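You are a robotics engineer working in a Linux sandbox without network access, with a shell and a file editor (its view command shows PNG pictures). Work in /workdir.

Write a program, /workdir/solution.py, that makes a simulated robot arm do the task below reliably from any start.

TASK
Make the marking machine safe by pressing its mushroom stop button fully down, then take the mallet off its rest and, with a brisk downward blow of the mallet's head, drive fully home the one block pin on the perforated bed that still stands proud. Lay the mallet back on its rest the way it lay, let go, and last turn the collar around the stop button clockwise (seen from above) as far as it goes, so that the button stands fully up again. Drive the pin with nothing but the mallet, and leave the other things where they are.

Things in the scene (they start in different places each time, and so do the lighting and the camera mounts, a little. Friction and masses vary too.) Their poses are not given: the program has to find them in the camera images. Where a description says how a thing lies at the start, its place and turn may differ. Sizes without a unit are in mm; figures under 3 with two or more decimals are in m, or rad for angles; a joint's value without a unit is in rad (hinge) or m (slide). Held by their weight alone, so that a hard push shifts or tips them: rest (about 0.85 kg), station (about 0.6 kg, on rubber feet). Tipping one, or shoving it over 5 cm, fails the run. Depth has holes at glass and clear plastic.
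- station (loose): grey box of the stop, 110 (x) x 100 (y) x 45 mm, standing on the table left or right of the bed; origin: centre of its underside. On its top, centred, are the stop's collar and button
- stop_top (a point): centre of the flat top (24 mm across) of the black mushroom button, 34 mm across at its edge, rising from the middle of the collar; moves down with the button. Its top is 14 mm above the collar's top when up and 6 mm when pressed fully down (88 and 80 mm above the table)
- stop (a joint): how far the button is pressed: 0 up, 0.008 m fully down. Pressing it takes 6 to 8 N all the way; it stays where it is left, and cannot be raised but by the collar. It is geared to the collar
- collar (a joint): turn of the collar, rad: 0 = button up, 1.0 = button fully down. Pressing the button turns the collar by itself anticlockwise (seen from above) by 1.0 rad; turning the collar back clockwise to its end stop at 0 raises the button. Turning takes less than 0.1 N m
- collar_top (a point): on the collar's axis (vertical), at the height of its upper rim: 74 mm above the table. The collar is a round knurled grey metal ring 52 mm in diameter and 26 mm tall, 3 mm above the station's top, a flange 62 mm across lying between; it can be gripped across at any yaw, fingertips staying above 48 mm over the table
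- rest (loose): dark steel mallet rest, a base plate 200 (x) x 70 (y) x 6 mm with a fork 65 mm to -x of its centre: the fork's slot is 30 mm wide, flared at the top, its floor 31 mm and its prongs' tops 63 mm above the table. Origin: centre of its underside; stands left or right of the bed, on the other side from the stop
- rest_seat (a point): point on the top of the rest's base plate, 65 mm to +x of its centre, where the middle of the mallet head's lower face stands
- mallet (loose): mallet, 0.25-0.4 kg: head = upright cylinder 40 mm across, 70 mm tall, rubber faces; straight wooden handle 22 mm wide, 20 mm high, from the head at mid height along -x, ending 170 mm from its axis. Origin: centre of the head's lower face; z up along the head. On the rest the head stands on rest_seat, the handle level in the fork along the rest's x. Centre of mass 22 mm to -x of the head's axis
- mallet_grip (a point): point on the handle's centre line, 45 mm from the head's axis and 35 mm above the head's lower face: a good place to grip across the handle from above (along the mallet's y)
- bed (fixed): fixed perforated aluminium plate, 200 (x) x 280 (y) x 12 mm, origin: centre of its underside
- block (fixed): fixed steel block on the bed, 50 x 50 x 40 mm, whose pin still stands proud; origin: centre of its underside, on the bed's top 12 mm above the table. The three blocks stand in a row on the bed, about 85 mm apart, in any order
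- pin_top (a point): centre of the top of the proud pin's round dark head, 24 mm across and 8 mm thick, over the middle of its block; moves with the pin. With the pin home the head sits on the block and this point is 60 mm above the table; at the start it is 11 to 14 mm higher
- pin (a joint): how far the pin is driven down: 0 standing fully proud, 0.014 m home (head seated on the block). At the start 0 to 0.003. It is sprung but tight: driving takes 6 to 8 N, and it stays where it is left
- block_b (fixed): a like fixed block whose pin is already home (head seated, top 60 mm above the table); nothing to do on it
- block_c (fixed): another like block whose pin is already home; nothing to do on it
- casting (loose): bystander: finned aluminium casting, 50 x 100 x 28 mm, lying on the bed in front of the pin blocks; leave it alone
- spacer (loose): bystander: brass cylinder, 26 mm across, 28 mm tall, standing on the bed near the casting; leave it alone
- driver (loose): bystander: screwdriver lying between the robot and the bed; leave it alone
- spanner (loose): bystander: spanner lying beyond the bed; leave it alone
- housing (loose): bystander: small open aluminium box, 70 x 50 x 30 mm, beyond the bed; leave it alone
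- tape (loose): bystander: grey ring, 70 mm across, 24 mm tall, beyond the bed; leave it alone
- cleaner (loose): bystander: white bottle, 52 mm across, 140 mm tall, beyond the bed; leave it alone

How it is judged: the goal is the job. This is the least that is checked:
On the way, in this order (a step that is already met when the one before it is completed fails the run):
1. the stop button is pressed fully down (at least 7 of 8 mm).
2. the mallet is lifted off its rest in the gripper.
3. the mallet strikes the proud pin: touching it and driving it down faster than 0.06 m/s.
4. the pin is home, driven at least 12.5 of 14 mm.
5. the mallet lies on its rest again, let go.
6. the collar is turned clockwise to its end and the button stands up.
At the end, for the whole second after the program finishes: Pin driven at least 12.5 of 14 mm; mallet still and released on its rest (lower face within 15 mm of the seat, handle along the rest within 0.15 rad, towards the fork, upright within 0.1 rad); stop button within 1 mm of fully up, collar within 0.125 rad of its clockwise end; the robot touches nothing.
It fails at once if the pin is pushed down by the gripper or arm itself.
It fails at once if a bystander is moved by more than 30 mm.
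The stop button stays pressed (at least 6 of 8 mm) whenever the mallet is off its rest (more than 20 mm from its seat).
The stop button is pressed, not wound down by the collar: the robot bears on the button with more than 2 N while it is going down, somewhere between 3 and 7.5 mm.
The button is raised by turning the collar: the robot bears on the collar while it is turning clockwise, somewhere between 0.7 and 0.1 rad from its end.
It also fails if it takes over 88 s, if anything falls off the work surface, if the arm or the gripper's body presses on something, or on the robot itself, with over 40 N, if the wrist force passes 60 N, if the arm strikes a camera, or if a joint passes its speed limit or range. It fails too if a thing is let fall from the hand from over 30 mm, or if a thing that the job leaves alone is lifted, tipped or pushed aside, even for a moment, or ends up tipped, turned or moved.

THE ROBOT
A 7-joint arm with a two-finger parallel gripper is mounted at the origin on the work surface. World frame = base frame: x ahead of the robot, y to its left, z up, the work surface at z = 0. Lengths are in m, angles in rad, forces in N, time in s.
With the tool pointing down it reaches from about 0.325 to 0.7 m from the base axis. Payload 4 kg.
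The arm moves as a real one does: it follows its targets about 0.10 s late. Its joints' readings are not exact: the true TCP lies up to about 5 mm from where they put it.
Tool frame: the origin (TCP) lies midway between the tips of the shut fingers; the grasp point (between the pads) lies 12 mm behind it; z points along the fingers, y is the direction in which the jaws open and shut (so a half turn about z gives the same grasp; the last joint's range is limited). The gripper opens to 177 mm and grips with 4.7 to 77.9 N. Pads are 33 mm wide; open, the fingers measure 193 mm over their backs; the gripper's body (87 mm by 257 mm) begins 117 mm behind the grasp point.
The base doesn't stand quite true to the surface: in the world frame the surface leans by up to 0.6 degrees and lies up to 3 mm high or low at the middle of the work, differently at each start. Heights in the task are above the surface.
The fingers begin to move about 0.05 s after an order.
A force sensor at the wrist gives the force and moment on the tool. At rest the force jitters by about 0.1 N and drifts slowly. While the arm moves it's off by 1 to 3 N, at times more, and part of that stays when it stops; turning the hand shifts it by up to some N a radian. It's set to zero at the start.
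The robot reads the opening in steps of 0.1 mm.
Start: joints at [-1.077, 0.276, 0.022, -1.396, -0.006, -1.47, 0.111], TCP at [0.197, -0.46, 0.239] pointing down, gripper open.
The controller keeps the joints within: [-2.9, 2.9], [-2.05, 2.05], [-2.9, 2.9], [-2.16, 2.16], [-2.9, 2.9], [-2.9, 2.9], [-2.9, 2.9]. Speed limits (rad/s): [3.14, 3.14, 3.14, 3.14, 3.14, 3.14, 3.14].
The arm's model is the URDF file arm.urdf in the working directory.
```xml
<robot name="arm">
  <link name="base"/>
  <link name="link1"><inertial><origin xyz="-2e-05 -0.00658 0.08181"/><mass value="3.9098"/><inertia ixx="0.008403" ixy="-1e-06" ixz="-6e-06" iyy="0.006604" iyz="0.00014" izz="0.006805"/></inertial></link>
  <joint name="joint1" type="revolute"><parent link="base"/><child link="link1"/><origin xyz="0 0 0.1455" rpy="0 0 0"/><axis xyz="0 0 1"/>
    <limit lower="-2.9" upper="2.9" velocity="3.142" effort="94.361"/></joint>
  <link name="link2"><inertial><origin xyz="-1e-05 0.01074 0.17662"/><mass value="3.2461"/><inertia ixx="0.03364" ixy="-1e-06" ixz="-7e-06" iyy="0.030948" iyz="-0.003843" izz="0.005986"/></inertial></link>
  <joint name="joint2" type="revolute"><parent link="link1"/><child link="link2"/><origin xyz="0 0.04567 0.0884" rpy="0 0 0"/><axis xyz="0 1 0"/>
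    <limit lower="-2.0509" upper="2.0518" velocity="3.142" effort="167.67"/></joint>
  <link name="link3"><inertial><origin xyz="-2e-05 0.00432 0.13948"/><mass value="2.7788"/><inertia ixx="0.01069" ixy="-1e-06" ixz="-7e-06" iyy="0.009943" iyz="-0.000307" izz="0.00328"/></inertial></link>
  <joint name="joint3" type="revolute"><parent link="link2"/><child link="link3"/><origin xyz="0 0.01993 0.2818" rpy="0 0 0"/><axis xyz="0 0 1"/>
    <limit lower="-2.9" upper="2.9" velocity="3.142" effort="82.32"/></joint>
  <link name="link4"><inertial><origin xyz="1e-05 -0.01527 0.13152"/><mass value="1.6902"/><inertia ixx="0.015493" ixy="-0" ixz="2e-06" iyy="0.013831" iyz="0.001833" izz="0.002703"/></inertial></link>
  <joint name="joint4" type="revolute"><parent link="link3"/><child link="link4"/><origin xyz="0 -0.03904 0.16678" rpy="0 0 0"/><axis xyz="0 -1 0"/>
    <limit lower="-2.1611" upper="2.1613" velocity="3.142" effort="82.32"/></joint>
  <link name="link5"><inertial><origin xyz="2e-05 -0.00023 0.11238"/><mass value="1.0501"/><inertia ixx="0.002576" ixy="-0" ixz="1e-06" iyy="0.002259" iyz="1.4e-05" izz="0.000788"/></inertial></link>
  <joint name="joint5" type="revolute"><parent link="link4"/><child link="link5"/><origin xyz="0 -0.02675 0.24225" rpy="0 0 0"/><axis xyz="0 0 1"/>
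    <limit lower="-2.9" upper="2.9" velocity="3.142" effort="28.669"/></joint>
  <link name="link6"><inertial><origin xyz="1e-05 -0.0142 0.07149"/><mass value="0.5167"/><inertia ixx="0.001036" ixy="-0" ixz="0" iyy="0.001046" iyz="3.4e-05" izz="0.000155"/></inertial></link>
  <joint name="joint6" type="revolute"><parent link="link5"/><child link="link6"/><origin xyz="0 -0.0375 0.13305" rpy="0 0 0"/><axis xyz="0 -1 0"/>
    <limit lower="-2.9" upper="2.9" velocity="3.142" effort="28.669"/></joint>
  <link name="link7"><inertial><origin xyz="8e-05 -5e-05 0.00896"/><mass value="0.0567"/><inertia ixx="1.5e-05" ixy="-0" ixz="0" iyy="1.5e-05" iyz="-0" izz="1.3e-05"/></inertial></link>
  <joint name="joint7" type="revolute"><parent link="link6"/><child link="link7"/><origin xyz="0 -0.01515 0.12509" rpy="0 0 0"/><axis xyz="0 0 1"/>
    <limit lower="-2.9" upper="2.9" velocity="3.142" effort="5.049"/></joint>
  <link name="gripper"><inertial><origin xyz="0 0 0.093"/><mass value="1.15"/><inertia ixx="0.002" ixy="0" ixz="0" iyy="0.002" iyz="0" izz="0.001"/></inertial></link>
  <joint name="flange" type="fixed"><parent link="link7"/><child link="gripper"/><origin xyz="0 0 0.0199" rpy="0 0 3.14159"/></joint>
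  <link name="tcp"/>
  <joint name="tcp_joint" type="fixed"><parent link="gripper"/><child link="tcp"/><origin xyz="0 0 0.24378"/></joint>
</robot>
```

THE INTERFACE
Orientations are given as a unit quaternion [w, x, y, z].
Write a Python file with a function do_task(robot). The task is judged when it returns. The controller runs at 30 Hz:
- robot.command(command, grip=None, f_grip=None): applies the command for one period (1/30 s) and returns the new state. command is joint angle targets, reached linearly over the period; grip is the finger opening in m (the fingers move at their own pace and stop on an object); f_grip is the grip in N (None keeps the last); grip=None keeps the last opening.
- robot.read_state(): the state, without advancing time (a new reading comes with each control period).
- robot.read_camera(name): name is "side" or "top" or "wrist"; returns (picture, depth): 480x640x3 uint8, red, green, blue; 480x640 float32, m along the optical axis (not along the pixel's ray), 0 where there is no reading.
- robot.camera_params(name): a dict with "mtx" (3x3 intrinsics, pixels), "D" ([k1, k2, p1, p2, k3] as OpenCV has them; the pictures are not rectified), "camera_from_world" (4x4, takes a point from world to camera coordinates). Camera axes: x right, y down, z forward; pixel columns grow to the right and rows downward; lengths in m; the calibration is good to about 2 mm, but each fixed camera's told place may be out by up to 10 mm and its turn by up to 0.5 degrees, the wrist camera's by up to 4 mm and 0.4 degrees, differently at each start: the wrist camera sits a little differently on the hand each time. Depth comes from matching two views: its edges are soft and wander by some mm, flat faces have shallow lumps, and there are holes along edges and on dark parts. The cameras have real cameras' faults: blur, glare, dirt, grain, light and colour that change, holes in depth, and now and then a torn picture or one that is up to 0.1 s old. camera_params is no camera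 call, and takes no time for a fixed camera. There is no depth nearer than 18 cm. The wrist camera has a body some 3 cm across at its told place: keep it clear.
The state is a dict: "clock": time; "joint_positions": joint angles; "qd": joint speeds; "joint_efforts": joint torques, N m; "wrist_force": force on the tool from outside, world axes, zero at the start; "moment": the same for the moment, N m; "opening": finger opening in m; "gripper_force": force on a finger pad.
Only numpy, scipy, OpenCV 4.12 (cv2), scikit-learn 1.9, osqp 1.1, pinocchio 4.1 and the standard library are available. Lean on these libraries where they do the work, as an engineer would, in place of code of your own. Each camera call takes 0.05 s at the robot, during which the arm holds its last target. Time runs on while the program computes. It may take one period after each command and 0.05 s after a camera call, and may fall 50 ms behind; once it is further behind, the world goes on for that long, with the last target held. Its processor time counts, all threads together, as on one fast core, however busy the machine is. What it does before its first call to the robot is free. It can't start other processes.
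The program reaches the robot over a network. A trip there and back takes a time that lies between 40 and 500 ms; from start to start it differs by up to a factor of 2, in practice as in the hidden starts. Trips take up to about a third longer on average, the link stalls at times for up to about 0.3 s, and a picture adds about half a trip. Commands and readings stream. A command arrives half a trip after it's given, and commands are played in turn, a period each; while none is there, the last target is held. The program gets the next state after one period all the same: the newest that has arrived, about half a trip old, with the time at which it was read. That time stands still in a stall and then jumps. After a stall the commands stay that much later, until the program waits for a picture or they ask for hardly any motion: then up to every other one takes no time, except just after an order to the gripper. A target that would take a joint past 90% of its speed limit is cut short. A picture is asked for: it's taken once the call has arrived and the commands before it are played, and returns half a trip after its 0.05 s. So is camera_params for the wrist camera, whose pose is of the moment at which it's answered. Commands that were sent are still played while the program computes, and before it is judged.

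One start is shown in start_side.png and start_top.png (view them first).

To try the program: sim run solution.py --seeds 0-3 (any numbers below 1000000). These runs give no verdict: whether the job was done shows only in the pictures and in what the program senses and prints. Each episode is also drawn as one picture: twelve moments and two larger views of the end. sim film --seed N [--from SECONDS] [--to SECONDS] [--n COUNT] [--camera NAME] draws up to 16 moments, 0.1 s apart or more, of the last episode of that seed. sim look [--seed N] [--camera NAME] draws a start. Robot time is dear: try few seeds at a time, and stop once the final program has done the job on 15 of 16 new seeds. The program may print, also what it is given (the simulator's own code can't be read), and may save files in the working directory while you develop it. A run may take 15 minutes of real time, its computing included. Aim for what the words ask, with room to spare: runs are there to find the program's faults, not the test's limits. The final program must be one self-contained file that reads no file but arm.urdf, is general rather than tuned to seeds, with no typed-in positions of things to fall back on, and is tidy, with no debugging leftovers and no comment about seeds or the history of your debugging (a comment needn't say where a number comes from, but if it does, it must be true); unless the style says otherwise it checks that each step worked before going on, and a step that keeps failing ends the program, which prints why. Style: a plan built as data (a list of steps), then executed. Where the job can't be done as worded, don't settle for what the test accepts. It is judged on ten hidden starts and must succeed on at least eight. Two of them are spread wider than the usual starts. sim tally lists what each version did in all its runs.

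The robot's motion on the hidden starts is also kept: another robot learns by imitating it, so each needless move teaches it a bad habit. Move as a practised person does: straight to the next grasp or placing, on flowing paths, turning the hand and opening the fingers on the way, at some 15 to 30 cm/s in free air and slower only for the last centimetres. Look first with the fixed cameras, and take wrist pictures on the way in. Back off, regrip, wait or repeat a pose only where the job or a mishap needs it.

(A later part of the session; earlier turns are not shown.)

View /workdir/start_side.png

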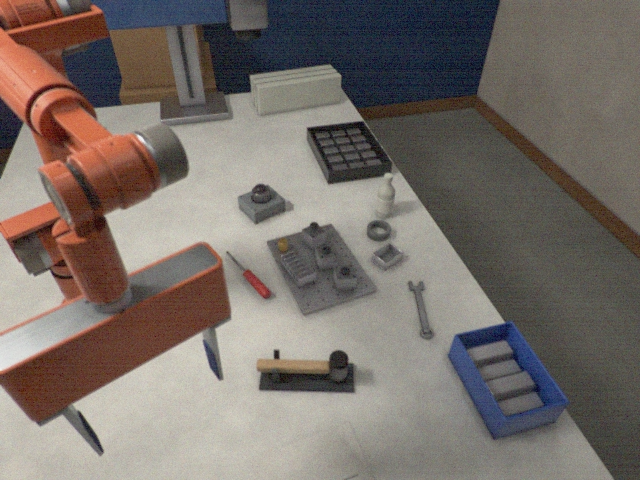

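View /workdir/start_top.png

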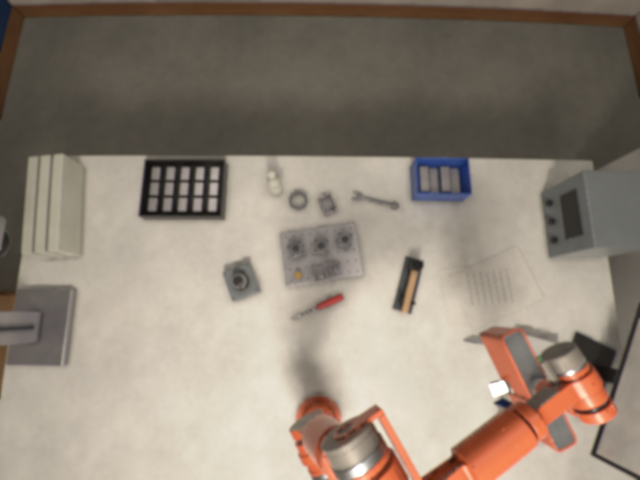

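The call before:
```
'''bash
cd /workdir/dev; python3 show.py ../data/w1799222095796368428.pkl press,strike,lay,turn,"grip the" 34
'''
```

```text
== calibrate the wrist camera 0 0 fix 0.0000
== survey the bench 0 0 fix 0.0000
== sight the stop 0 74 fix 0.0000
== press the stop 74 135 fix -0.0016
101 4.992 [ 613.2 -343.6   83.1] 0.360 [ 614.8 -342.5   92.6] 0.362 [-0.2  0.2 -0.5] [0.03 0.   0.01] 0.4 0 
102 5.042 [ 613.2 -343.6   82.1] 0.360 [ 614.2 -343.    90.6] 0.361 [-0.3  0.8 -0.5] [0.03 0.   0.01] 0.4 0 
103 5.075 [ 613.2 -343.6   81.1] 0.360 [ 613.8 -343.3   89.6] 0.361 [-0.3  0.8 -0.6] [0.03 0.01 0.02] 0.4 0 
104 5.092 [ 613.2 -343.6   80.1] 0.360 [ 613.6 -343.5   89.1] 0.360 [-0.1  0.8 -0.2] [0.04 0.   0.01] 0.4 0 
105 5.125 [ 613.2 -343.6   79.2] 0.360 [ 613.2 -343.9   88.2] 0.360 [ 0.4  0.4 -0.1] [ 0.02 -0.    0.02] 0.4 0 
106 5.167 [ 613.2 -343.6   78.2] 0.360 [ 612.7 -344.1   87. ] 0.359 [-0.3 -0.1 -0. ] [-0.04  0.02  0.01] 0.4 0 
107 5.208 [ 613.2 -343.6   77.2] 0.360 [ 612.6 -343.7   85.7] 0.360 [ 0.3  1.  -0.5] [ 0.04 -0.01  0.  ] 0.4 0 
108 5.242 [ 613.2 -343.6   76.2] 0.360 [ 612.6 -343.6   84.7] 0.360 [ 0.4  1.5 -1. ] [0.06 0.01 0.02] 0.4 0 
109 5.250 [ 613.2 -343.6   75.3] 0.360 [ 612.6 -343.6   84.4] 0.360 [0.2 1.7 4.5] [0.14 0.11 0.01] 0.4 4 
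110 5.283 [ 613.2 -343.6   74.9] 0.360 [ 612.7 -343.6   84.2] 0.360 [-1.6  1.5  5.5] [0.28 0.41 0.01] 0.4 3 
111 5.333 [ 613.2 -343.6   74.7] 0.360 [ 612.7 -343.6   83.4] 0.360 [-2.3  1.8  7.4] [0.37 0.57 0.01] 0.4 4 
112 5.367 [ 613.2 -343.6   74.4] 0.360 [ 612.7 -343.6   82.6] 0.360 [-2.2  1.7  7.5] [0.37 0.6  0.01] 0.4 4 
113 5.392 [ 613.2 -343.6   74.1] 0.360 [ 612.7 -343.6   82. ] 0.360 [-2.5  1.8  7.2] [0.39 0.61 0.  ] 0.4 4 
114 5.425 [ 613.2 -343.6   73.9] 0.360 [ 612.7 -343.6   81.1] 0.360 [-2.2  1.7  7.4] [0.4  0.63 0.  ] 0.4 4 
115 5.458 [ 613.2 -343.6   73.6] 0.360 [ 612.7 -343.6   80.2] 0.360 [-2.2  2.   8. ] [ 0.44  0.64 -0.01] 0.4 4 
116 5.500 [ 613.2 -343.6   73.3] 0.360 [ 612.7 -343.6   79.1] 0.360 [-2.3  1.8  8. ] [0.42 0.64 0.  ] 0.4 4 
117 5.533 [ 613.2 -343.6   73.1] 0.360 [ 612.6 -343.6   78.3] 0.360 [-1.8  2.   7.8] [0.41 0.61 0.  ] 0.4 4 
118 5.567 [ 613.2 -343.6   72.8] 0.360 [ 612.6 -343.6   77.7] 0.360 [-1.2  2.2  7.5] [0.38 0.6  0.  ] 0.4 4 
119 5.608 [ 613.2 -343.6   72.5] 0.360 [ 612.6 -343.6   77.1] 0.360 [-2.2  2.1  6.9] [0.37 0.59 0.  ] 0.4 4 
120 5.642 [ 613.2 -343.6   72.3] 0.360 [ 612.6 -343.6   76.7] 0.360 [-1.9  1.9  6.8] [0.37 0.59 0.01] 0.4 4 
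121 5.667 [ 613.2 -343.6   72. ] 0.360 [ 612.6 -343.6   76.5] 0.360 [-2.2  1.7  6.8] [0.37 0.61 0.01] 0.4 4 
122 5.700 [ 613.2 -343.6   71.7] 0.360 [ 612.6 -343.6   76.4] 0.360 [-2.4  2.1  8.2] [0.48 0.68 0.  ] 0.4 4 
123 5.733 [ 613.2 -343.6   71.5] 0.360 [ 612.6 -343.6   76.4] 0.360 [-2.7  2.6 10.5] [0.53 0.77 0.01] 0.4 5 
124 5.767 [ 613.2 -343.6   71.2] 0.360 [ 612.6 -343.7   76.4] 0.360 [-3.1  2.7 11. ] [0.57 0.81 0.01] 0.4 6 
125 5.800 [ 613.2 -343.6   70.9] 0.360 [ 612.7 -343.7   76.3] 0.360 [-3.2  2.8 12.3] [ 0.62  0.9  -0.  ] 0.4 6 
126 5.842 [ 613.2 -343.6   70.7] 0.360 [ 612.7 -343.7   76.3] 0.360 [-3.4  3.1 13.7] [0.71 0.95 0.  ] 0.4 7 
127 5.875 [ 613.2 -343.6   71.1] 0.360 [ 612.7 -343.7   76.3] 0.360 [-3.9  3.1 14.7] [0.71 1.05 0.  ] 0.4 8 
128 5.892 [ 613.2 -343.6   72.2] 0.360 [ 612.7 -343.7   76.3] 0.361 [-4.1  3.2 15.1] [0.71 1.09 0.  ] 0.4 8 
129 5.925 [ 613.2 -343.6   74.2] 0.360 [ 612.7 -343.7   76.3] 0.361 [-4.3  3.4 16.1] [0.75 1.16 0.01] 0.4 8 
130 5.958 [ 613.2 -343.6   76.9] 0.360 [ 612.7 -343.7   76.2] 0.361 [-4.6  3.5 17.1] [ 0.78  1.22 -0.  ] 0.4 9 
131 6.008 [ 613.2 -343.6   80.4] 0.360 [ 612.7 -343.7   76.2] 0.361 [-5.   3.7 18.7] [ 0.86  1.32 -0.  ] 0.4 10 
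132 6.042 [ 613.2 -343.6   84.6] 0.360 [ 612.7 -343.7   76.2] 0.361 [-5.1  3.7 19.8] [0.88 1.39 0.  ] 0.4 10 
133 6.075 [ 613.2 -343.6   89.6] 0.360 [ 612.7 -343.7   76.2] 0.361 [-5.2  3.7 20.2] [ 0.87  1.4  -0.01] 0.4 10 
134 6.108 [ 613.2 -343.6   93.9] 0.360 [ 612.7 -343.7   76.2] 0.361 [-5.3  3.8 20.1] [0.85 1.41 0.  ] 0.4 10 
135 6.142 [ 613.2 -343.6   98.3] 0.360 [ 612.7 -343.7   76.2] 0.361 [-5.3  3.8 20. ] [ 0.86  1.42 -0.  ] 0.4 10 
136 6.175 [ 613.1 -343.4  103.4] 0.360 [ 612.7 -343.7   76.2] 0.361 [-4.8  3.3 17.3] [ 0.74  1.25 -0.  ] 0.4 9 0.078
137 6.208 [ 612.9 -342.4  109.2] 0.360 [ 612.6 -343.6   76.4] 0.361 [-2.4  1.8  9.5] [0.29 0.63 0.01] 0.4 5 
138 6.242 [ 612.3 -340.4  114.9] 0.360 [ 612.5 -343.5   76.6] 0.361 [-0.   0.8 -0.6] [ 0.   -0.03  0.01] 0.4 0 
139 6.267 [ 611.4 -337.3  120.3] 0.360 [ 612.3 -343.5   77.3] 0.361 [ 0.1  0.6 -2.1] [ 0.02 -0.03  0.01] 0.4 0 
140 6.300 [ 610.3 -333.   125.2] 0.360 [ 611.8 -343.5   79.8] 0.360 [ 0.4  0.5 -2.2] [ 0.02 -0.    0.01] 0.4 0 
141 6.325 [ 608.8 -327.6  129.8] 0.360 [ 611.3 -343.5   82.4] 0.360 [-0.6  0.5 -1.7] [0.04 0.01 0.01] 0.4 0 
142 6.358 [ 606.9 -320.9  134. ] 0.360 [ 610.9 -343.6   86.1] 0.360 [-0.3  1.2 -1.7] [ 0.04 -0.    0.02] 0.4 0 
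143 6.400 [ 604.8 -313.1  137.6] 0.360 [ 610.7 -344.    91.6] 0.359 [ 0.4  2.  -0.5] [ 0.02 -0.01  0.02] 1.9 0 
144 6.433 [ 602.5 -304.7  140.5] 0.360 [ 610.7 -344.3   96.6] 0.358 [ 0.9  1.3 -0.4] [ 0.02 -0.02  0.01] 6.0 0 
== sight the mallet 135 229 fix -0.0016
== grip the mallet 229 274 fix -0.0016
240 9.933 [441.9 329.3  95.9] 0.337 [427.9 336.  136.5] 0.358 [-0.1  0.8  0.3] [ 0.03  0.06 -0.  ] 78.0 0 
241 9.950 [443.  328.8  90.1] 0.336 [428.8 336.1 135.3] 0.357 [-0.   1.   0.2] [0.07 0.02 0.01] 78.0 0 
242 9.983 [443.9 328.4  84.3] 0.334 [430.7 335.9 132.2] 0.355 [ 0.3  1.5 -0. ] [0.06 0.   0.01] 78.0 0 
243 10.033 [444.6 328.1  78.4] 0.333 [433.4 334.7 125.8] 0.351 [0.5 0.2 0.1] [0.05 0.01 0.  ] 78.0 0 
244 10.067 [445.1 327.8  72.5] 0.332 [435.2 333.7 120.7] 0.348 [1.3 0.6 0. ] [ 0.02 -0.02  0.02] 78.0 0 
245 10.100 [445.4 327.7  66.6] 0.332 [436.8 332.6 115.3] 0.346 [ 2.   0.4 -0.3] [ 0.01 -0.    0.01] 78.0 0 
246 10.142 [445.5 327.6  60.7] 0.332 [438.8 331.5 108.3] 0.342 [ 1.4 -0.5  0.6] [ 0.01 -0.01  0.01] 78.0 0 
247 10.167 [445.5 327.6  54.8] 0.332 [440.  330.8 104. ] 0.341 [-0.1  1.1  1. ] [ 0.01 -0.    0.01] 78.0 0 
248 10.200 [445.5 327.6  48.9] 0.332 [441.4 330.1  98.3] 0.338 [0.3 1.  1.2] [ 0.03 -0.    0.01] 78.0 0 
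249 10.242 [445.5 327.6  43.3] 0.332 [442.9 329.2  91. ] 0.336 [0.6 0.2 1.1] [ 0.02 -0.    0.01] 78.0 0 
250 10.275 [445.5 327.6  38.4] 0.332 [444.  328.6  85.2] 0.334 [ 0.9 -1.2  0.6] [ 0.02 -0.01  0.01] 78.0 0 
251 10.308 [445.5 327.6  34.2] 0.332 [444.9 328.   79.3] 0.332 [ 2.2 -0.8 -0.1] [ 0.02 -0.02  0.02] 78.0 0 
252 10.333 [445.5 327.6  30.9] 0.332 [445.5 327.6  74.9] 0.331 [ 1.5 -0.6 -0.5] [ 0.02 -0.01  0.01] 78.0 0 
253 10.333 [445.5 327.6  28.2] 0.332 [445.5 327.6  74.9] 0.331 [ 1.5 -0.6 -0.5] [ 0.02 -0.01  0.01] 78.0 0 
254 10.367 [445.5 327.6  26.4] 0.332 [446.1 327.1  69. ] 0.330 [ 0.7 -0.1  0.5] [ 0.02 -0.01  0.01] 78.0 0 
255 10.442 [445.5 327.6  25.4] 0.332 [446.7 326.4  55.8] 0.329 [-0.1  0.   0.9] [-0.01 -0.01  0.01] 78.0 0 
256 10.467 [445.5 327.6  24.8] 0.332 [446.6 326.6  51.4] 0.329 [ 0.5  0.1 -0.5] [ 0.01 -0.01  0.01] 78.0 0 
257 10.500 [445.5 327.6  24.8] 0.332 [446.4 326.7  45.8] 0.330 [ 1.3  0.2 -1.6] [ 0.02 -0.    0.01] 78.0 0 0.0
258 10.542 [445.5 327.6  24.8] 0.332 [446.1 326.7  39.6] 0.330 [-0.2 -0.2 -2.2] [0.02 0.01 0.  ] 78.0 0 
259 10.567 [445.5 327.6  24.8] 0.332 [445.9 326.8  36.4] 0.331 [ 0.1  0.7 -2.2] [0.02 0.01 0.01] 78.0 0 
260 10.583 [445.5 327.6  24.8] 0.332 [445.9 326.9  34.4] 0.331 [ 0.5  1.2 -1.5] [0.02 0.   0.01] 78.0 0 
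261 10.633 [445.5 327.6  24.8] 0.332 [445.7 327.1  29.8] 0.332 [ 0.5  0.2 -2.2] [ 0.03 -0.    0.01] 78.0 0 
262 10.667 [445.5 327.6  24.8] 0.332 [445.5 327.2  27.6] 0.332 [-0.3  0.5 -1.2] [0.02 0.01 0.01] 78.0 0 
263 10.700 [445.5 327.6  24.8] 0.332 [445.5 327.4  26.3] 0.332 [-0.   0.3 -0.8] [ 0.02 -0.01  0.01] 78.0 0 
264 10.733 [445.5 327.6  24.8] 0.332 [445.4 327.6  25.5] 0.332 [ 0.   0.3 -1.1] [0.01 0.01 0.01] 76.6 0 
265 10.750 [445.5 327.6  24.8] 0.332 [445.4 327.7  25.4] 0.332 [ 0.2  0.5 -1. ] [0.01 0.   0.01] 74.7 0 
266 10.783 [445.5 327.6  24.8] 0.332 [445.4 327.9  25.2] 0.333 [ 0.3  0.9 -0.7] [ 0.03 -0.01 -0.  ] 69.9 0 
267 10.833 [445.5 327.6  24.8] 0.332 [445.5 328.2  25.2] 0.333 [-0.1  1.1 -0.2] [0.04 0.01 0.01] 61.0 0 
268 10.875 [445.5 327.6  24.8] 0.332 [445.6 328.   25.1] 0.333 [ 0.2  0.5 -0.3] [ 0.01 -0.01  0.01] 53.1 0 
269 10.900 [445.5 327.6  24.8] 0.332 [445.6 327.9  25.1] 0.332 [ 0.4  0.5 -0.2] [ 0.01 -0.    0.01] 48.2 0 
270 10.917 [445.5 327.6  24.8] 0.332 [445.6 327.9  25. ] 0.332 [ 0.5  0.5 -0.3] [ 0.01 -0.    0.01] 45.0 0 
271 10.950 [445.5 327.6  24.8] 0.332 [445.5 328.   25. ] 0.333 [ 0.5  0.6 -0.2] [ 0.01 -0.01  0.  ] 38.3 0 
272 11.000 [445.5 327.6  24.8] 0.332 [445.4 328.1  24.9] 0.333 [ 0.1  0.7 -0.4] [0.04 0.03 0.01] 28.3 0 
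273 11.042 [445.5 327.6  24.8] 0.332 [445.5 327.7  24.9] 0.334 [-0.2 -0.4  1. ] [0.03 0.07 0.02] 21.8 70 
274 11.075 [445.5 327.6  25.5] 0.332 [445.6 327.5  24.9] 0.335 [-1.   0.8  1.3] [0.18 0.32 0.01] 21.8 70 
275 11.108 [445.5 327.6  26.4] 0.332 [445.6 327.6  24.9] 0.336 [0.3 0.1 0.2] [-0.08 -0.02  0.01] 21.8 70 
276 11.142 [445.5 327.6  28.2] 0.332 [445.6 327.6  24.9] 0.335 [ 0.3  0.3 -0.2] [-0.    0.02  0.01] 21.8 70 
277 11.175 [445.5 327.6  30.9] 0.332 [445.6 327.6  24.9] 0.335 [0.3 0.1 0.2] [-0.05  0.01  0.01] 21.8 70 
278 11.200 [445.5 327.6  34.3] 0.332 [445.6 327.6  24.9] 0.335 [0.3 0.2 0.2] [-0.03  0.04  0.01] 21.8 70 
279 11.233 [445.5 327.6  38.4] 0.332 [445.6 327.6  24.9] 0.335 [0.1 0.  0.4] [-0.08  0.07  0.  ] 21.8 70 
280 11.242 [445.5 327.6  43.3] 0.332 [445.6 327.6  24.9] 0.335 [-0.   0.1  0.4] [-0.07  0.08 -0.  ] 21.8 70 
281 11.267 [445.5 327.6  48.9] 0.332 [445.6 327.6  24.9] 0.335 [0.1 0.1 0.5] [-0.04  0.06  0.01] 21.8 70 
282 11.325 [445.5 327.6  55.4] 0.332 [445.6 327.6  24.9] 0.335 [0.2 0.  0.7] [-0.05  0.06  0.  ] 21.8 70 
283 11.375 [445.5 327.6  62.5] 0.332 [445.6 327.6  24.9] 0.335 [ 0.8  0.4 -0.2] [ 0.   -0.05  0.02] 21.8 70 
== sight the proud pin 274 329 fix -0.0016
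== strike the pin 329 376 fix -0.0016
342 13.600 [617.4  88.9 163.2] 0.332 [579.8 109.6 162.5] 0.345 [-1.1 -0.  -4.6] [0.05 0.2  0.01] 21.8 70 
343 13.642 [620.6  87.4 160.6] 0.332 [585.7 106.9 163.4] 0.344 [ 0.1  0.9 -4.9] [0.03 0.14 0.  ] 21.8 70 
344 13.675 [623.1  86.2 157. ] 0.332 [590.7 104.4 164.2] 0.344 [ 0.2  0.  -4.2] [0.01 0.11 0.01] 21.8 70 
345 13.708 [625.   85.3 152.3] 0.332 [596.  102.  164.9] 0.343 [ 0.2  0.4 -3.9] [-0.04  0.02  0.02] 21.8 70 
346 13.733 [626.1  84.8 146.6] 0.332 [599.9 100.2 165.2] 0.343 [ 0.7  0.8 -4.8] [0.03 0.   0.02] 21.8 70 
347 13.767 [626.5  84.6 140.1] 0.332 [604.6  97.6 165.6] 0.342 [ 1.3  0.2 -3.3] [0.01 0.03 0.01] 21.8 70 
348 13.808 [626.5  84.6 132.8] 0.332 [610.   94.5 165.3] 0.341 [ 1.2 -0.6 -3.2] [-0.    0.05  0.01] 21.8 70 
349 13.842 [626.5  84.6 125.8] 0.332 [614.1  92.1 164.1] 0.340 [ 1.1  0.5 -4.1] [-0.    0.03  0.02] 21.8 70 
350 13.875 [626.5  84.6 118. ] 0.332 [618.1  89.7 162. ] 0.338 [ 1.5  0.2 -2.8] [0.06 0.02 0.01] 21.8 70 
351 13.908 [626.5  84.6 107.7] 0.332 [621.7  87.4 159.1] 0.336 [ 1.6 -1.6 -2.9] [-0.26 -0.06 -0.  ] 21.8 70 
352 13.942 [626.5  84.6  97.3] 0.332 [624.1  86.2 155.3] 0.334 [ 1.1  0.3 -2.9] [-0.11 -0.11 -0.  ] 21.8 70 
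353 13.958 [626.5  84.6  86.8] 0.332 [624.8  85.9 153.1] 0.333 [ 0.2  1.3 -3.9] [-0.05  0.02 -0.  ] 21.8 70 
354 13.992 [626.5  84.6  77.9] 0.332 [626.1  85.3 148.5] 0.333 [ 1.1 -0.1 -3. ] [-0.08  0.02 -0.  ] 21.8 70 
355 14.033 [626.5  84.6  72.6] 0.332 [627.4  85.1 141.4] 0.333 [ 0.8 -0.6 -2.8] [-0.06 -0.02  0.  ] 21.8 70 
356 14.067 [626.5  84.6  70.8] 0.332 [628.   85.2 134.8] 0.334 [ 0.5 -0.5 -3. ] [0.   0.01 0.02] 21.8 70 
357 14.092 [626.5  84.6  70.8] 0.332 [628.1  85.3 129.4] 0.334 [ 1.1  0.8 -2.5] [0.01 0.03 0.01] 21.8 70 
358 14.125 [626.5  84.6  70.8] 0.332 [628.   85.3 121.5] 0.334 [ 0.1  0.4 -2.2] [-0.01  0.15  0.01] 21.8 70 
359 14.158 [626.5  84.6  70.8] 0.332 [628.1  85.4 112.4] 0.334 [ 0.9  1.2 -0.8] [-0.02  0.08  0.01] 21.8 70 
360 14.208 [626.5  84.6  70.8] 0.332 [627.9  85.6  97.3] 0.335 [ 0.2 -0.2 -2.6] [0.   0.02 0.02] 21.8 70 
361 14.233 [626.5  84.6  70.8] 0.332 [627.5  85.7  90. ] 0.335 [-0.5 -0.1 -3.4] [0.01 0.05 0.01] 21.8 70 
362 14.267 [626.5  84.6  71.4] 0.332 [627.2  85.7  82.3] 0.335 [-0.6 -0.1 -0.4] [ 0.09 -0.02  0.01] 21.8 70 
363 14.308 [626.5  84.6  72.4] 0.332 [627.1  85.6  76.7] 0.336 [-1.3  1.4 11.5] [0.35 0.16 0.01] 21.8 70 
364 14.342 [626.5  84.6  74.3] 0.332 [627.2  85.5  76.7] 0.338 [-6.2  1.1 11.7] [0.27 1.18 0.03] 21.8 70 
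365 14.375 [626.5  84.6  77. ] 0.332 [627.1  85.5  76.4] 0.339 [-9.5 -0.9 25.3] [0.04 1.57 0.04] 21.8 70 
366 14.408 [626.5  84.6  80.4] 0.332 [627.1  85.5  76.5] 0.339 [-8.8 -1.  20.3] [-0.18  1.63  0.01] 21.8 70 
367 14.425 [626.5  84.6  84.7] 0.332 [627.1  85.5  76.4] 0.339 [-9.6 -1.3 23.4] [-0.14  1.7   0.  ] 21.8 70 
368 14.458 [626.5  84.6  89.7] 0.332 [627.1  85.5  76.4] 0.339 [-9.2 -1.  21. ] [-0.16  1.68  0.01] 21.8 70 
369 14.500 [626.5  84.6  95.4] 0.332 [627.1  85.5  76.4] 0.340 [-9.6 -0.7 21.6] [-0.06  1.7   0.01] 21.8 70 
370 14.525 [626.5  84.6 101.3] 0.332 [627.1  85.5  76.4] 0.340 [-9.5 -0.7 22. ] [-0.03  1.73  0.01] 21.8 70 
371 14.558 [626.5  84.6 106.4] 0.332 [627.1  85.5  76.5] 0.340 [-8.3 -0.8 18.8] [-0.11  1.5   0.01] 21.8 70 
372 14.592 [626.5  84.6 110.8] 0.332 [627.1  85.6  76.7] 0.337 [-4.6  0.6 10.2] [0.07 0.77 0.01] 21.8 70 
373 14.625 [626.5  84.6 110.8] 0.332 [627.2  85.6  77. ] 0.338 [ 0.3  0.4 -0.5] [-0.05 -0.08  0.02] 21.8 70 
374 14.667 [626.5  84.6 110.8] 0.332 [627.1  85.6  77.9] 0.337 [ 0.9  0.7 -6.6] [ 0.01 -0.    0.02] 21.8 70 
375 14.708 [626.5  84.6 110.8] 0.332 [625.8  85.3  81.4] 0.337 [ 0.3  1.1 -6.8] [0.   0.04 0.01] 21.8 70 
376 14.742 [626.5  84.6 111.2] 0.332 [624.4  84.9  86.2] 0.336 [ 0.3  0.1 -5. ] [-0.    0.05  0.01] 21.8 70 
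377 14.775 [626.5  84.6 112.3] 0.332 [624.   84.6  91.7] 0.336 [-0.2  0.1 -4.8] [-0.05  0.29  0.01] 21.8 70 
378 14.800 [626.5  84.6 114.3] 0.332 [624.5  84.6  95.8] 0.336 [ 1.2  0.  -3.9] [-0.01  0.05  0.  ] 21.8 70 
379 14.808 [626.4  84.6 117. ] 0.332 [624.7  84.7  97.2] 0.336 [ 0.4  0.4 -4. ] [-0.01  0.06  0.01] 21.8 70 
380 14.842 [626.2  85.  120.4] 0.332 [625.5  84.8 102.2] 0.336 [ 0.3  1.  -1.1] [-0.01  0.06  0.01] 21.8 70 
381 14.892 [625.3  86.2 124.4] 0.332 [626.4  85.  106.6] 0.336 [ 1.   0.  -1.6] [-0.01 -0.01 -0.01] 21.8 70 
382 14.942 [623.6  88.4 128.4] 0.332 [626.2  85.2 108. ] 0.336 [ 0.1  0.2 -4. ] [0.   0.02 0.01] 21.8 70 
383 14.967 [621.1  91.8 132.1] 0.332 [625.8  85.2 108.4] 0.335 [ 0.1  0.3 -4.3] [0.03 0.03 0.01] 21.8 70 
384 14.967 [617.9  96.1 135.5] 0.332 [625.8  85.2 108.4] 0.335 [ 0.1  0.3 -4.3] [0.03 0.03 0.01] 21.8 70 
385 15.000 [614.  101.3 138.5] 0.332 [625.1  85.3 109.2] 0.335 [ 0.1 -0.1 -4.7] [-0.02  0.13  0.  ] 21.8 70 
== lay the mallet on its rest 376 463 fix -0.0016
429 16.500 [445.5 327.6  50.8] 0.332 [444.6 331.   94.7] 0.341 [-1.   0.7 -5.4] [0.06 0.17 0.03] 21.8 70 
430 16.525 [445.5 327.6  46.8] 0.332 [444.2 331.3  90.7] 0.341 [-1.   0.6 -5.9] [0.02 0.14 0.01] 21.8 70 
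431 16.575 [445.5 327.6  42.8] 0.332 [443.9 331.7  83.7] 0.340 [-0.2  1.3 -5. ] [-0.02  0.11  0.03] 21.8 70 
432 16.608 [445.5 327.6  38.9] 0.332 [444.  331.8  79.5] 0.340 [ 0.4  0.1 -4.7] [-0.01  0.12  0.01] 21.8 70 
433 16.625 [445.5 327.6  35.6] 0.332 [444.1 331.8  77.4] 0.340 [-0.   0.4 -3.6] [-0.02  0.11  0.02] 21.8 70 
434 16.658 [445.5 327.6  33. ] 0.332 [444.5 331.8  73.2] 0.339 [-0.4 -0.2 -3.5] [-0.02  0.06  0.01] 21.8 70 
435 16.700 [445.5 327.6  31.3] 0.332 [444.7 331.7  67.7] 0.339 [ 0.7  0.8 -4.1] [-0.01  0.05  0.01] 21.8 70 
436 16.742 [445.5 327.6  30.2] 0.332 [444.6 331.5  62. ] 0.338 [ 0.   1.8 -3.7] [-0.02  0.09  0.01] 21.8 70 
437 16.775 [445.5 327.6  29.2] 0.332 [444.5 331.3  57.4] 0.338 [ 0.3  0.4 -4.1] [-0.01  0.09  0.  ] 21.8 70 
438 16.808 [445.5 327.6  28.2] 0.332 [444.4 331.1  52.8] 0.338 [-0.2  1.  -4.4] [-0.03  0.09  0.01] 21.8 70 
439 16.833 [445.5 327.6  27.2] 0.332 [444.4 330.9  49.5] 0.337 [ 0.6  1.4 -5.4] [0.01 0.11 0.03] 21.8 70 
440 16.850 [445.5 327.6  26.2] 0.332 [444.4 330.8  47.3] 0.337 [ 0.8  0.6 -5.3] [0.01 0.09 0.01] 21.8 70 
441 16.883 [445.5 327.6  25.2] 0.332 [444.3 330.4  43. ] 0.337 [ 0.4  0.6 -4.2] [-0.01  0.06  0.01] 21.8 70 
442 16.942 [445.5 327.6  24.2] 0.332 [444.2 329.7  36.6] 0.336 [ 0.5  0.5 -3.9] [-0.01  0.1   0.01] 21.8 70 
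443 16.975 [445.5 327.6  23.8] 0.332 [444.2 329.3  34. ] 0.335 [-0.5  0.2 -4.4] [-0.03  0.11  0.01] 21.8 70 
444 17.008 [445.5 327.6  23.7] 0.332 [444.4 329.   32.1] 0.335 [ 0.2  0.2 -4.5] [-0.03  0.1   0.  ] 21.8 70 
445 17.033 [445.5 327.6  23.6] 0.332 [444.5 328.9  31. ] 0.335 [ 0.3  0.4 -4.4] [-0.03  0.1   0.02] 21.8 70 
446 17.075 [445.5 327.6  23.4] 0.332 [444.9 328.7  29.5] 0.334 [ 0.   0.4 -4.5] [-0.01  0.07  0.01] 21.8 70 
447 17.108 [445.5 327.6  23.3] 0.332 [445.2 328.6  28.4] 0.334 [ 0.2  0.7 -4.2] [-0.01  0.08  0.02] 21.8 70 
448 17.142 [445.5 327.6  23.2] 0.332 [445.3 328.5  27.4] 0.333 [-0.   0.9 -4.2] [-0.01  0.08  0.02] 21.8 70 
449 17.175 [445.5 327.6  23. ] 0.332 [445.4 328.4  26.4] 0.333 [ 0.6  1.1 -4.2] [-0.01  0.07  0.01] 21.8 70 
450 17.208 [445.5 327.6  22.9] 0.332 [445.4 328.2  25.4] 0.333 [-0.   1.1 -4.9] [-0.01  0.07  0.02] 21.8 70 
451 17.233 [445.5 327.6  22.8] 0.332 [445.4 328.1  24.9] 0.333 [-1.6 -0.2  8.8] [0.22 0.52 0.01] 21.8 70 
452 17.250 [445.5 327.6  22.8] 0.332 [445.6 328.2  24.9] 0.333 [ 0.8  1.3 -1.5] [0.04 0.15 0.02] 21.8 70 0.078
453 17.283 [445.5 327.6  22.8] 0.332 [445.6 328.2  24.9] 0.333 [-1.4  0.2  3. ] [-0.04  0.53  0.03] 21.8 70 
454 17.342 [445.5 327.6  22.8] 0.332 [445.6 328.2  24.9] 0.333 [-2.3 -0.2  5.2] [-0.1   0.76  0.03] 21.8 70 
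455 17.367 [445.5 327.6  22.8] 0.332 [445.6 328.2  24.9] 0.333 [-2.5 -0.4  6.4] [-0.14  0.83  0.04] 21.8 70 
456 17.408 [445.5 327.6  22.8] 0.332 [445.6 328.2  24.9] 0.333 [-3.  -0.4  7.9] [-0.17  0.94  0.04] 21.8 70 
457 17.442 [445.5 327.6  22.8] 0.332 [445.6 328.2  24.9] 0.333 [-3.1 -0.5  8.8] [-0.2   0.99  0.03] 21.8 70 
458 17.467 [445.5 327.6  22.8] 0.332 [445.6 328.2  24.9] 0.333 [-3.4 -0.4  9.3] [-0.2   1.05  0.05] 21.8 70 
459 17.500 [445.5 327.6  22.8] 0.332 [445.6 328.2  24.9] 0.333 [-3.7 -0.3  9.8] [-0.14  1.14  0.04] 21.8 70 
460 17.517 [445.5 327.6  22.8] 0.332 [445.8 328.4  24.8] 0.332 [-1.1  0.8  2.3] [0.01 0.16 0.01] 22.4 0 
461 17.517 [445.5 327.6  22.8] 0.332 [445.8 328.4  24.8] 0.332 [-1.1  0.8  2.3] [0.01 0.16 0.01] 22.4 0 
462 17.567 [445.5 327.6  22.8] 0.332 [447.1 329.   23.8] 0.330 [ 0.1  0.9 -1.5] [ 0.02 -0.02  0.01] 28.5 0 
463 17.600 [445.5 327.6  23.5] 0.332 [447.5 329.1  23.5] 0.330 [ 0.3  0.9 -0.4] [ 0.03 -0.02  0.01] 34.1 0 
464 17.633 [445.5 327.6  24.3] 0.332 [447.5 329.   23.4] 0.329 [ 0.   0.6 -0.5] [ 0.01 -0.    0.01] 40.2 0 
465 17.667 [445.5 327.6  26.3] 0.332 [447.3 328.8  23.2] 0.329 [ 0.   0.5 -0.6] [0.01 0.01 0.02] 46.6 0 
466 17.742 [445.5 327.6  29. ] 0.332 [446.8 328.4  23. ] 0.330 [ 0.   1.3 -0.6] [0.01 0.01 0.01] 61.4 0 
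467 17.767 [445.5 327.6  32.4] 0.332 [446.6 328.2  22.9] 0.330 [-0.1  0.7 -0.5] [0.01 0.   0.01] 66.4 0 
468 17.800 [445.5 327.6  36.7] 0.332 [446.4 328.   22.9] 0.330 [ 0.1  0.8 -0.5] [0.02 0.   0.01] 72.2 0 
469 17.833 [445.5 327.6  41.7] 0.332 [446.2 327.7  22.8] 0.330 [ 0.2  1.  -0.4] [ 0.02 -0.    0.02] 75.0 0 
470 17.867 [445.5 327.6  47.5] 0.332 [446.1 327.7  22.8] 0.331 [ 0.1  0.6 -0.2] [-0.01  0.03  0.01] 76.6 0 
471 17.900 [445.5 327.6  54. ] 0.332 [446.1 327.8  22.9] 0.331 [ 0.4  1.  -0.4] [ 0.04 -0.01  0.01] 77.3 0 
472 17.942 [445.5 327.6  61.4] 0.332 [446.  327.6  22.8] 0.331 [ 0.8  1.1 -0.4] [ 0.03 -0.03  0.02] 77.7 0 
== grip the collar 463 582 fix -0.0016
548 20.467 [ 601.2 -295.7  142.3] 0.358 [ 580.  -213.7  150.8] 0.356 [ 1.   0.3 -2.2] [0.02 0.01 0.01] 78.0 0 
549 20.500 [ 603.4 -304.3  139.4] 0.358 [ 582.3 -222.7  150.8] 0.357 [ 0.6  1.2 -1. ] [0.02 0.01 0.01] 78.0 0 
550 20.525 [ 605.5 -312.7  135.9] 0.359 [ 584.  -229.4  150.7] 0.357 [ 0.2  1.4 -0.2] [0.03 0.   0.01] 78.0 0 
551 20.558 [ 607.4 -320.5  131.6] 0.359 [ 586.3 -238.5  150.5] 0.357 [-0.   0.2 -0.2] [0.03 0.   0.  ] 78.0 0 
552 20.600 [ 609.1 -327.1  126.6] 0.359 [ 589.2 -249.7  150. ] 0.358 [-1.  -0.7 -1.2] [ 0.02 -0.    0.01] 78.0 0 
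553 20.625 [ 610.4 -332.5  121.3] 0.360 [ 590.9 -256.5  149.6] 0.358 [-1.  -1.9 -0.2] [ 0.03 -0.01  0.01] 78.0 0 
554 20.650 [ 611.5 -336.8  115.5] 0.360 [ 592.6 -263.2  148.9] 0.358 [-0.4  0.6 -0.8] [0.02 0.   0.01] 78.0 0 
555 20.700 [ 612.3 -340.   109.3] 0.360 [ 596.  -276.7  147.1] 0.359 [1.7 0.6 0.9] [0.02 0.   0.02] 78.0 0 
556 20.733 [ 612.8 -342.2  102.4] 0.360 [ 598.3 -285.6  145.3] 0.359 [0.5 0.2 0.2] [ 0.02 -0.    0.02] 78.0 0 
557 20.775 [ 613.1 -343.4   95.4] 0.360 [ 601.  -296.6  142.5] 0.360 [0.4 0.8 0.2] [ 0.02 -0.02  0.01] 78.0 0 
558 20.792 [ 613.2 -343.6   89. ] 0.360 [ 602.1 -301.   141.1] 0.360 [-0.2  0.8  1.5] [ 0.02 -0.02  0.01] 78.0 0 
559 20.825 [ 613.2 -343.6   83. ] 0.360 [ 604.  -309.7  137.7] 0.359 [-0.3 -0.3  1.2] [ 0.01 -0.01  0.01] 78.0 0 
560 20.858 [ 613.2 -343.6   77. ] 0.360 [ 605.9 -318.3  133.5] 0.358 [-0.  -0.7  0.7] [ 0.02 -0.01  0.02] 78.0 0 
561 20.892 [ 613.2 -343.6   71.2] 0.360 [ 607.7 -327.   128.8] 0.356 [ 1.9 -6.6 -1.6] [-0.37 -0.37 -0.01] 78.0 0 
562 20.942 [ 613.2 -343.6   66.2] 0.360 [ 607.8 -335.6  120.8] 0.355 [-0.8 -1.2 -0.4] [-0.08  0.07  0.03] 78.0 0 
563 20.967 [ 613.2 -343.6   62. ] 0.360 [ 608.5 -338.6  116.3] 0.356 [-0.5 -0.9 -0.3] [-0.05  0.01  0.01] 78.0 0 
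564 21.000 [ 613.2 -343.6   58.5] 0.360 [ 609.6 -341.9  110. ] 0.356 [-0.5  0.9 -1. ] [-0.05  0.05  0.01] 78.0 0 
565 21.042 [ 613.2 -343.6   55.8] 0.360 [ 611.4 -345.1  102.6] 0.356 [ 1.5 -1.3 -0.3] [-0.13 -0.13  0.01] 78.0 0 
566 21.075 [ 613.2 -343.6   53.9] 0.360 [ 612.3 -346.4   96.6] 0.356 [-0.7 -0.9  0.3] [-0.03 -0.02  0.  ] 78.0 0 
567 21.100 [ 613.2 -343.6   52.9] 0.360 [ 612.7 -346.7   92.1] 0.356 [ 0.4  0.2 -0.5] [-0.02 -0.    0.01] 78.0 0 
568 21.133 [ 613.2 -343.6   52.3] 0.360 [ 613.  -346.9   86.1] 0.357 [-0.3  1.3 -1.3] [0.01 0.   0.01] 78.0 0 
569 21.167 [ 613.2 -343.6   52.3] 0.360 [ 613.1 -346.8   80.2] 0.357 [-0.2  0.4 -2. ] [ 0.02 -0.    0.02] 78.0 0 0.0
570 21.200 [ 613.2 -343.6   52.3] 0.360 [ 613.2 -346.7   74.6] 0.357 [-0.6  1.3 -2.4] [ 0.03 -0.    0.01] 78.0 0 
571 21.233 [ 613.2 -343.6   52.3] 0.360 [ 613.1 -346.6   69.6] 0.358 [-1.1  0.  -2.1] [0.02 0.01 0.01] 78.0 0 
572 21.267 [ 613.2 -343.6   52.3] 0.360 [ 613.  -346.5   65.3] 0.358 [ 0.3  1.3 -1.9] [ 0.03 -0.    0.02] 78.0 0 
573 21.300 [ 613.2 -343.6   52.3] 0.360 [ 612.8 -346.3   61.6] 0.358 [ 0.7  0.6 -1.1] [ 0.03  0.01 -0.01] 78.0 0 
574 21.325 [ 613.2 -343.6   52.3] 0.360 [ 612.7 -346.2   59.3] 0.358 [ 0.   0.4 -1.7] [ 0.03 -0.    0.01] 78.0 0 
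575 21.358 [ 613.2 -343.6   52.3] 0.360 [ 612.4 -346.1   56.9] 0.358 [ 0.1  0.2 -1.5] [0.03 0.   0.02] 78.0 0 
576 21.408 [ 613.2 -343.6   52.3] 0.360 [ 612.  -346.    54.7] 0.358 [ 0.2  0.1 -0.8] [ 0.04 -0.01 -0.  ] 77.7 0 
577 21.442 [ 613.2 -343.6   52.3] 0.360 [ 611.7 -345.9   54.1] 0.358 [ 0.2  0.2 -0.8] [ 0.03 -0.    0.01] 74.7 0 
578 21.467 [ 613.2 -343.6   52.3] 0.360 [ 611.5 -345.9   53.8] 0.358 [ 0.1  0.4 -0.5] [0.03 0.   0.01] 71.3 0 
579 21.492 [ 613.2 -343.6   52.3] 0.360 [ 611.3 -345.8   53.7] 0.358 [-0.6  0.6 -0.4] [0.05 0.06 0.01] 67.2 0 
580 21.525 [ 613.2 -343.6   52.3] 0.360 [ 611.5 -345.8   53.6] 0.358 [-0.1  0.5 -0.4] [ 0.01 -0.01  0.01] 61.0 0 
581 21.575 [ 613.2 -343.6   52.3] 0.360 [ 611.5 -345.    53.4] 0.358 [-3.9  9.3  2.6] [ 1.13  0.41 -0.01] 51.7 10 
582 21.600 [ 613.2 -343.6   52.3] 0.353 [ 611.8 -345.    53.4] 0.358 [-1.5 -0.4  1.6] [-0.08  0.53  0.  ] 51.7 9 
583 21.633 [ 613.2 -343.6   52.3] 0.347 [ 611.8 -345.    53.4] 0.358 [-1.6 -0.3  0.5] [-0.1   0.5   0.01] 51.7 9 
584 21.675 [ 613.2 -343.6   52.3] 0.340 [ 611.7 -345.1   53.4] 0.358 [-0.8  2.4  1.8] [0.64 0.27 0.01] 51.7 9 
585 21.700 [ 613.2 -343.6   52.3] 0.330 [ 611.7 -345.1   53.4] 0.358 [-0.9  2.4  2.2] [0.68 0.26 0.01] 51.7 9 
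586 21.733 [ 613.2 -343.6   52.3] 0.314 [ 611.8 -345.1   53.4] 0.358 [-1.7  0.6  2.5] [0.15 0.53 0.  ] 51.7 9 
587 21.767 [ 613.2 -343.6   52.3] 0.293 [ 611.8 -345.1   53.4] 0.358 [-2.1  1.2  3. ] [0.34 0.59 0.  ] 51.7 9 
588 21.800 [ 613.2 -343.6   52.3] 0.269 [ 611.8 -345.1   53.4] 0.358 [-2.3  1.2  3.7] [0.28 0.68 0.  ] 51.7 9 
589 21.833 [ 613.2 -343.6   52.3] 0.241 [ 611.8 -345.1   53.4] 0.358 [-2.6  0.9  4.3] [0.24 0.74 0.  ] 51.7 9 
590 21.867 [ 613.2 -343.6   52.3] 0.210 [ 611.8 -345.1   53.3] 0.356 [-3.1  0.6  4.9] [0.25 0.81 0.04] 51.7 9 
591 21.892 [ 613.2 -343.6   52.3] 0.175 [ 611.8 -345.1   53.3] 0.353 [-3.6  0.5  5. ] [0.22 0.87 0.04] 51.7 9 
== turn the collar 582 640 fix -0.0016
606 22.400 [ 613.2 -343.6   52.3] -0.410 [ 611.8 -344.6   53.3] -0.055 [-5.4  3.   7.6] [0.53 1.4  0.03] 51.7 9 
607 22.442 [ 613.2 -343.6   52.3] -0.446 [ 611.8 -344.6   53.3] -0.104 [-4.3  2.4  8.4] [0.57 1.43 0.04] 51.7 9 
608 22.475 [ 613.2 -343.6   52.3] -0.479 [ 611.8 -344.5   53.3] -0.143 [-4.8  2.6  8.4] [0.58 1.45 0.04] 51.7 9 
609 22.483 [ 613.2 -343.6   52.3] -0.507 [ 611.8 -344.5   53.3] -0.152 [-5.6  1.9  8.5] [0.58 1.46 0.04] 51.7 9 
610 22.500 [ 613.2 -343.6   52.3] -0.533 [ 611.8 -344.5   53.3] -0.172 [-6.4  2.2  8.5] [0.59 1.47 0.04] 51.7 9 
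611 22.533 [ 613.2 -343.6   52.3] -0.554 [ 611.8 -344.4   53.3] -0.211 [-5.6  2.9  8.1] [0.61 1.49 0.04] 51.7 9 
612 22.600 [ 613.2 -343.6   52.3] -0.572 [ 611.8 -344.4   53.3] -0.289 [-5.2  3.9  9. ] [0.64 1.54 0.05] 51.7 9 
613 22.642 [ 613.2 -343.6   52.3] -0.585 [ 611.8 -344.3   53.3] -0.337 [-6.3  1.7  9.4] [0.65 1.56 0.04] 51.7 9 
614 22.658 [ 613.2 -343.6   52.3] -0.597 [ 611.9 -344.3   53.3] -0.357 [-5.5  2.3  9.2] [0.65 1.57 0.04] 51.7 9 
615 22.675 [ 613.2 -343.6   52.3] -0.607 [ 611.9 -344.3   53.3] -0.376 [-5.   2.7  8.9] [0.66 1.57 0.04] 51.7 9 
616 22.708 [ 613.2 -343.6   52.3] -0.617 [ 611.9 -344.2   53.3] -0.412 [-6.2  2.5  8.7] [0.67 1.59 0.04] 51.7 9 
617 22.767 [ 613.2 -343.6   52.3] -0.627 [ 611.9 -344.2   53.3] -0.470 [-6.1  3.6  9.4] [0.68 1.61 0.03] 51.7 9 
618 22.792 [ 613.2 -343.6   52.3] -0.636 [ 611.9 -344.1   53.3] -0.492 [-6.1  3.8  8.6] [0.67 1.62 0.03] 51.7 9 
619 22.825 [ 613.2 -343.6   52.3] -0.646 [ 611.9 -344.1   53.3] -0.518 [-5.3  3.8  9.1] [0.68 1.63 0.04] 51.7 9 
620 22.858 [ 613.2 -343.6   52.3] -0.655 [ 611.9 -344.1   53.3] -0.541 [-4.9  4.2  9.1] [0.67 1.64 0.03] 51.7 9 
621 22.908 [ 613.2 -343.6   52.3] -0.661 [ 611.9 -344.1   53.3] -0.568 [-5.2  3.9  8.8] [0.67 1.65 0.03] 51.7 9 
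622 22.942 [ 613.2 -343.6   52.3] -0.662 [ 612.  -344.1   53.3] -0.582 [-5.6  4.2  9.4] [0.69 1.65 0.04] 51.7 9 
623 22.975 [ 613.2 -343.6   52.3] -0.666 [ 612.  -344.    53.3] -0.595 [-5.4  3.9  9.3] [0.68 1.65 0.02] 51.7 9 
624 23.000 [ 613.2 -343.6   52.3] -0.670 [ 612.  -344.    53.3] -0.603 [-5.6  4.1  9.2] [0.69 1.66 0.03] 51.7 9 
625 23.033 [ 613.2 -343.6   52.3] -0.674 [ 612.  -344.    53.3] -0.614 [-5.4  3.9  8.3] [0.6  1.56 0.04] 51.7 9 
626 23.067 [ 613.2 -343.6   52.3] -0.678 [ 612.1 -344.1   53.3] -0.624 [-4.1  3.1  7.9] [0.45 1.28 0.04] 51.7 9 
627 23.100 [ 613.2 -343.6   52.3] -0.682 [ 612.1 -344.1   53.3] -0.634 [-4.6  3.3  6.9] [0.43 1.26 0.03] 51.7 9 
628 23.125 [ 613.2 -343.6   52.3] -0.686 [ 612.1 -344.1   53.3] -0.641 [-4.4  2.9  7. ] [0.44 1.26 0.03] 51.7 9 
629 23.158 [ 613.2 -343.6   52.3] -0.690 [ 612.1 -344.1   53.3] -0.648 [-3.9  2.6  7.6] [0.4  1.19 0.2 ] 51.7 9 
630 23.200 [ 613.2 -343.6   52.3] -0.690 [ 612.5 -344.2   53.3] -0.654 [-1.7  1.6  6.7] [0.08 0.86 0.22] 51.7 9 0.078
631 23.225 [ 613.2 -343.6   52.3] -0.690 [ 612.6 -344.3   53.3] -0.658 [-1.7  1.2  6.2] [0.05 0.76 0.24] 51.7 9 
632 23.242 [ 613.2 -343.6   52.3] -0.690 [ 612.7 -344.3   53.3] -0.660 [-1.8  1.2  6.6] [0.02 0.76 0.23] 51.7 9 
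633 23.275 [ 613.2 -343.6   52.3] -0.690 [ 612.8 -344.4   53.3] -0.664 [-1.8  1.3  6. ] [-0.02  0.69  0.24] 51.7 9 
634 23.342 [ 613.2 -343.6   52.3] -0.690 [ 613.  -344.5   53.3] -0.672 [-1.8  0.8  6. ] [-0.06  0.6   0.24] 51.7 9 
635 23.375 [ 613.2 -343.6   52.3] -0.690 [ 613.1 -344.5   53.3] -0.676 [-1.4  0.6  5.8] [-0.09  0.56  0.24] 51.7 9 
636 23.408 [ 613.2 -343.6   52.3] -0.690 [ 613.2 -344.5   53.3] -0.680 [-1.2  0.8  5.9] [-0.1   0.53  0.27] 51.7 9 
637 23.442 [ 613.2 -343.6   52.3] -0.690 [ 613.3 -344.5   53.2] -0.685 [-0.7  1.3  2.1] [0.14 0.14 0.02] 51.9 1 
638 23.475 [ 613.2 -343.6   52.3] -0.690 [ 613.6 -344.5   52.6] -0.693 [ 0.7 -0.3 -0.6] [-0.01 -0.01  0.  ] 54.9 0 
639 23.500 [ 613.2 -343.6   52.3] -0.690 [ 613.7 -344.4   52.2] -0.697 [ 0.3 -0.4 -1.3] [-0.01 -0.01 -0.  ] 58.5 0 
640 23.525 [ 613.2 -343.6   53.3] -0.690 [ 613.7 -344.3   52. ] -0.697 [ 0.2  0.3 -0.9] [ 0.01 -0.01  0.01] 62.6 0 
641 23.575 [ 613.2 -343.6   54.2] -0.690 [ 613.6 -344.1   51.9] -0.697 [ 0.1  0.4 -0.3] [0.02 0.01 0.01] 71.5 0 
642 23.608 [ 613.2 -343.6   55.7] -0.690 [ 613.6 -344.1   51.9] -0.696 [ 0.1  0.2 -0.4] [0.01 0.01 0.01] 74.7 0 
643 23.633 [ 613.2 -343.6   58.3] -0.690 [ 613.6 -344.1   51.9] -0.696 [-0.1  0.2 -0.6] [0.   0.01 0.  ] 76.0 0 
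644 23.667 [ 613.2 -343.6   61.6] -0.690 [ 613.6 -344.1   51.9] -0.695 [-0.1  0.1 -0.2] [0. 0. 0.] 77.0 0 
645 23.708 [ 613.2 -343.6   65.6] -0.690 [ 613.7 -343.9   51.9] -0.694 [ 0.3  0.2 -0.5] [ 0.01 -0.    0.01] 77.6 0 
646 23.742 [ 613.2 -343.6   70.4] -0.690 [ 613.7 -343.9   51.9] -0.694 [ 0.1  0.2 -0.5] [0.02 0.01 0.01] 77.8 0 
647 23.775 [ 613.2 -343.6   76. ] -0.690 [ 613.7 -343.8   51.9] -0.693 [ 0.2  0.2 -0.3] [ 0. -0.  0.] 77.9 0 
648 23.808 [ 613.2 -343.6   82.2] -0.690 [ 613.7 -343.8   51.9] -0.693 [ 0.4 -0.2 -0.4] [-0.01 -0.03  0.01] 77.9 0 
649 23.842 [ 613.2 -343.6   89.2] -0.690 [ 613.3 -343.5   51.9] -0.692 [ 0.4 -0.2 -0.3] [ 0.   -0.03  0.  ] 77.9 0 
== check that the button is up 640 669 fix -0.0016
```

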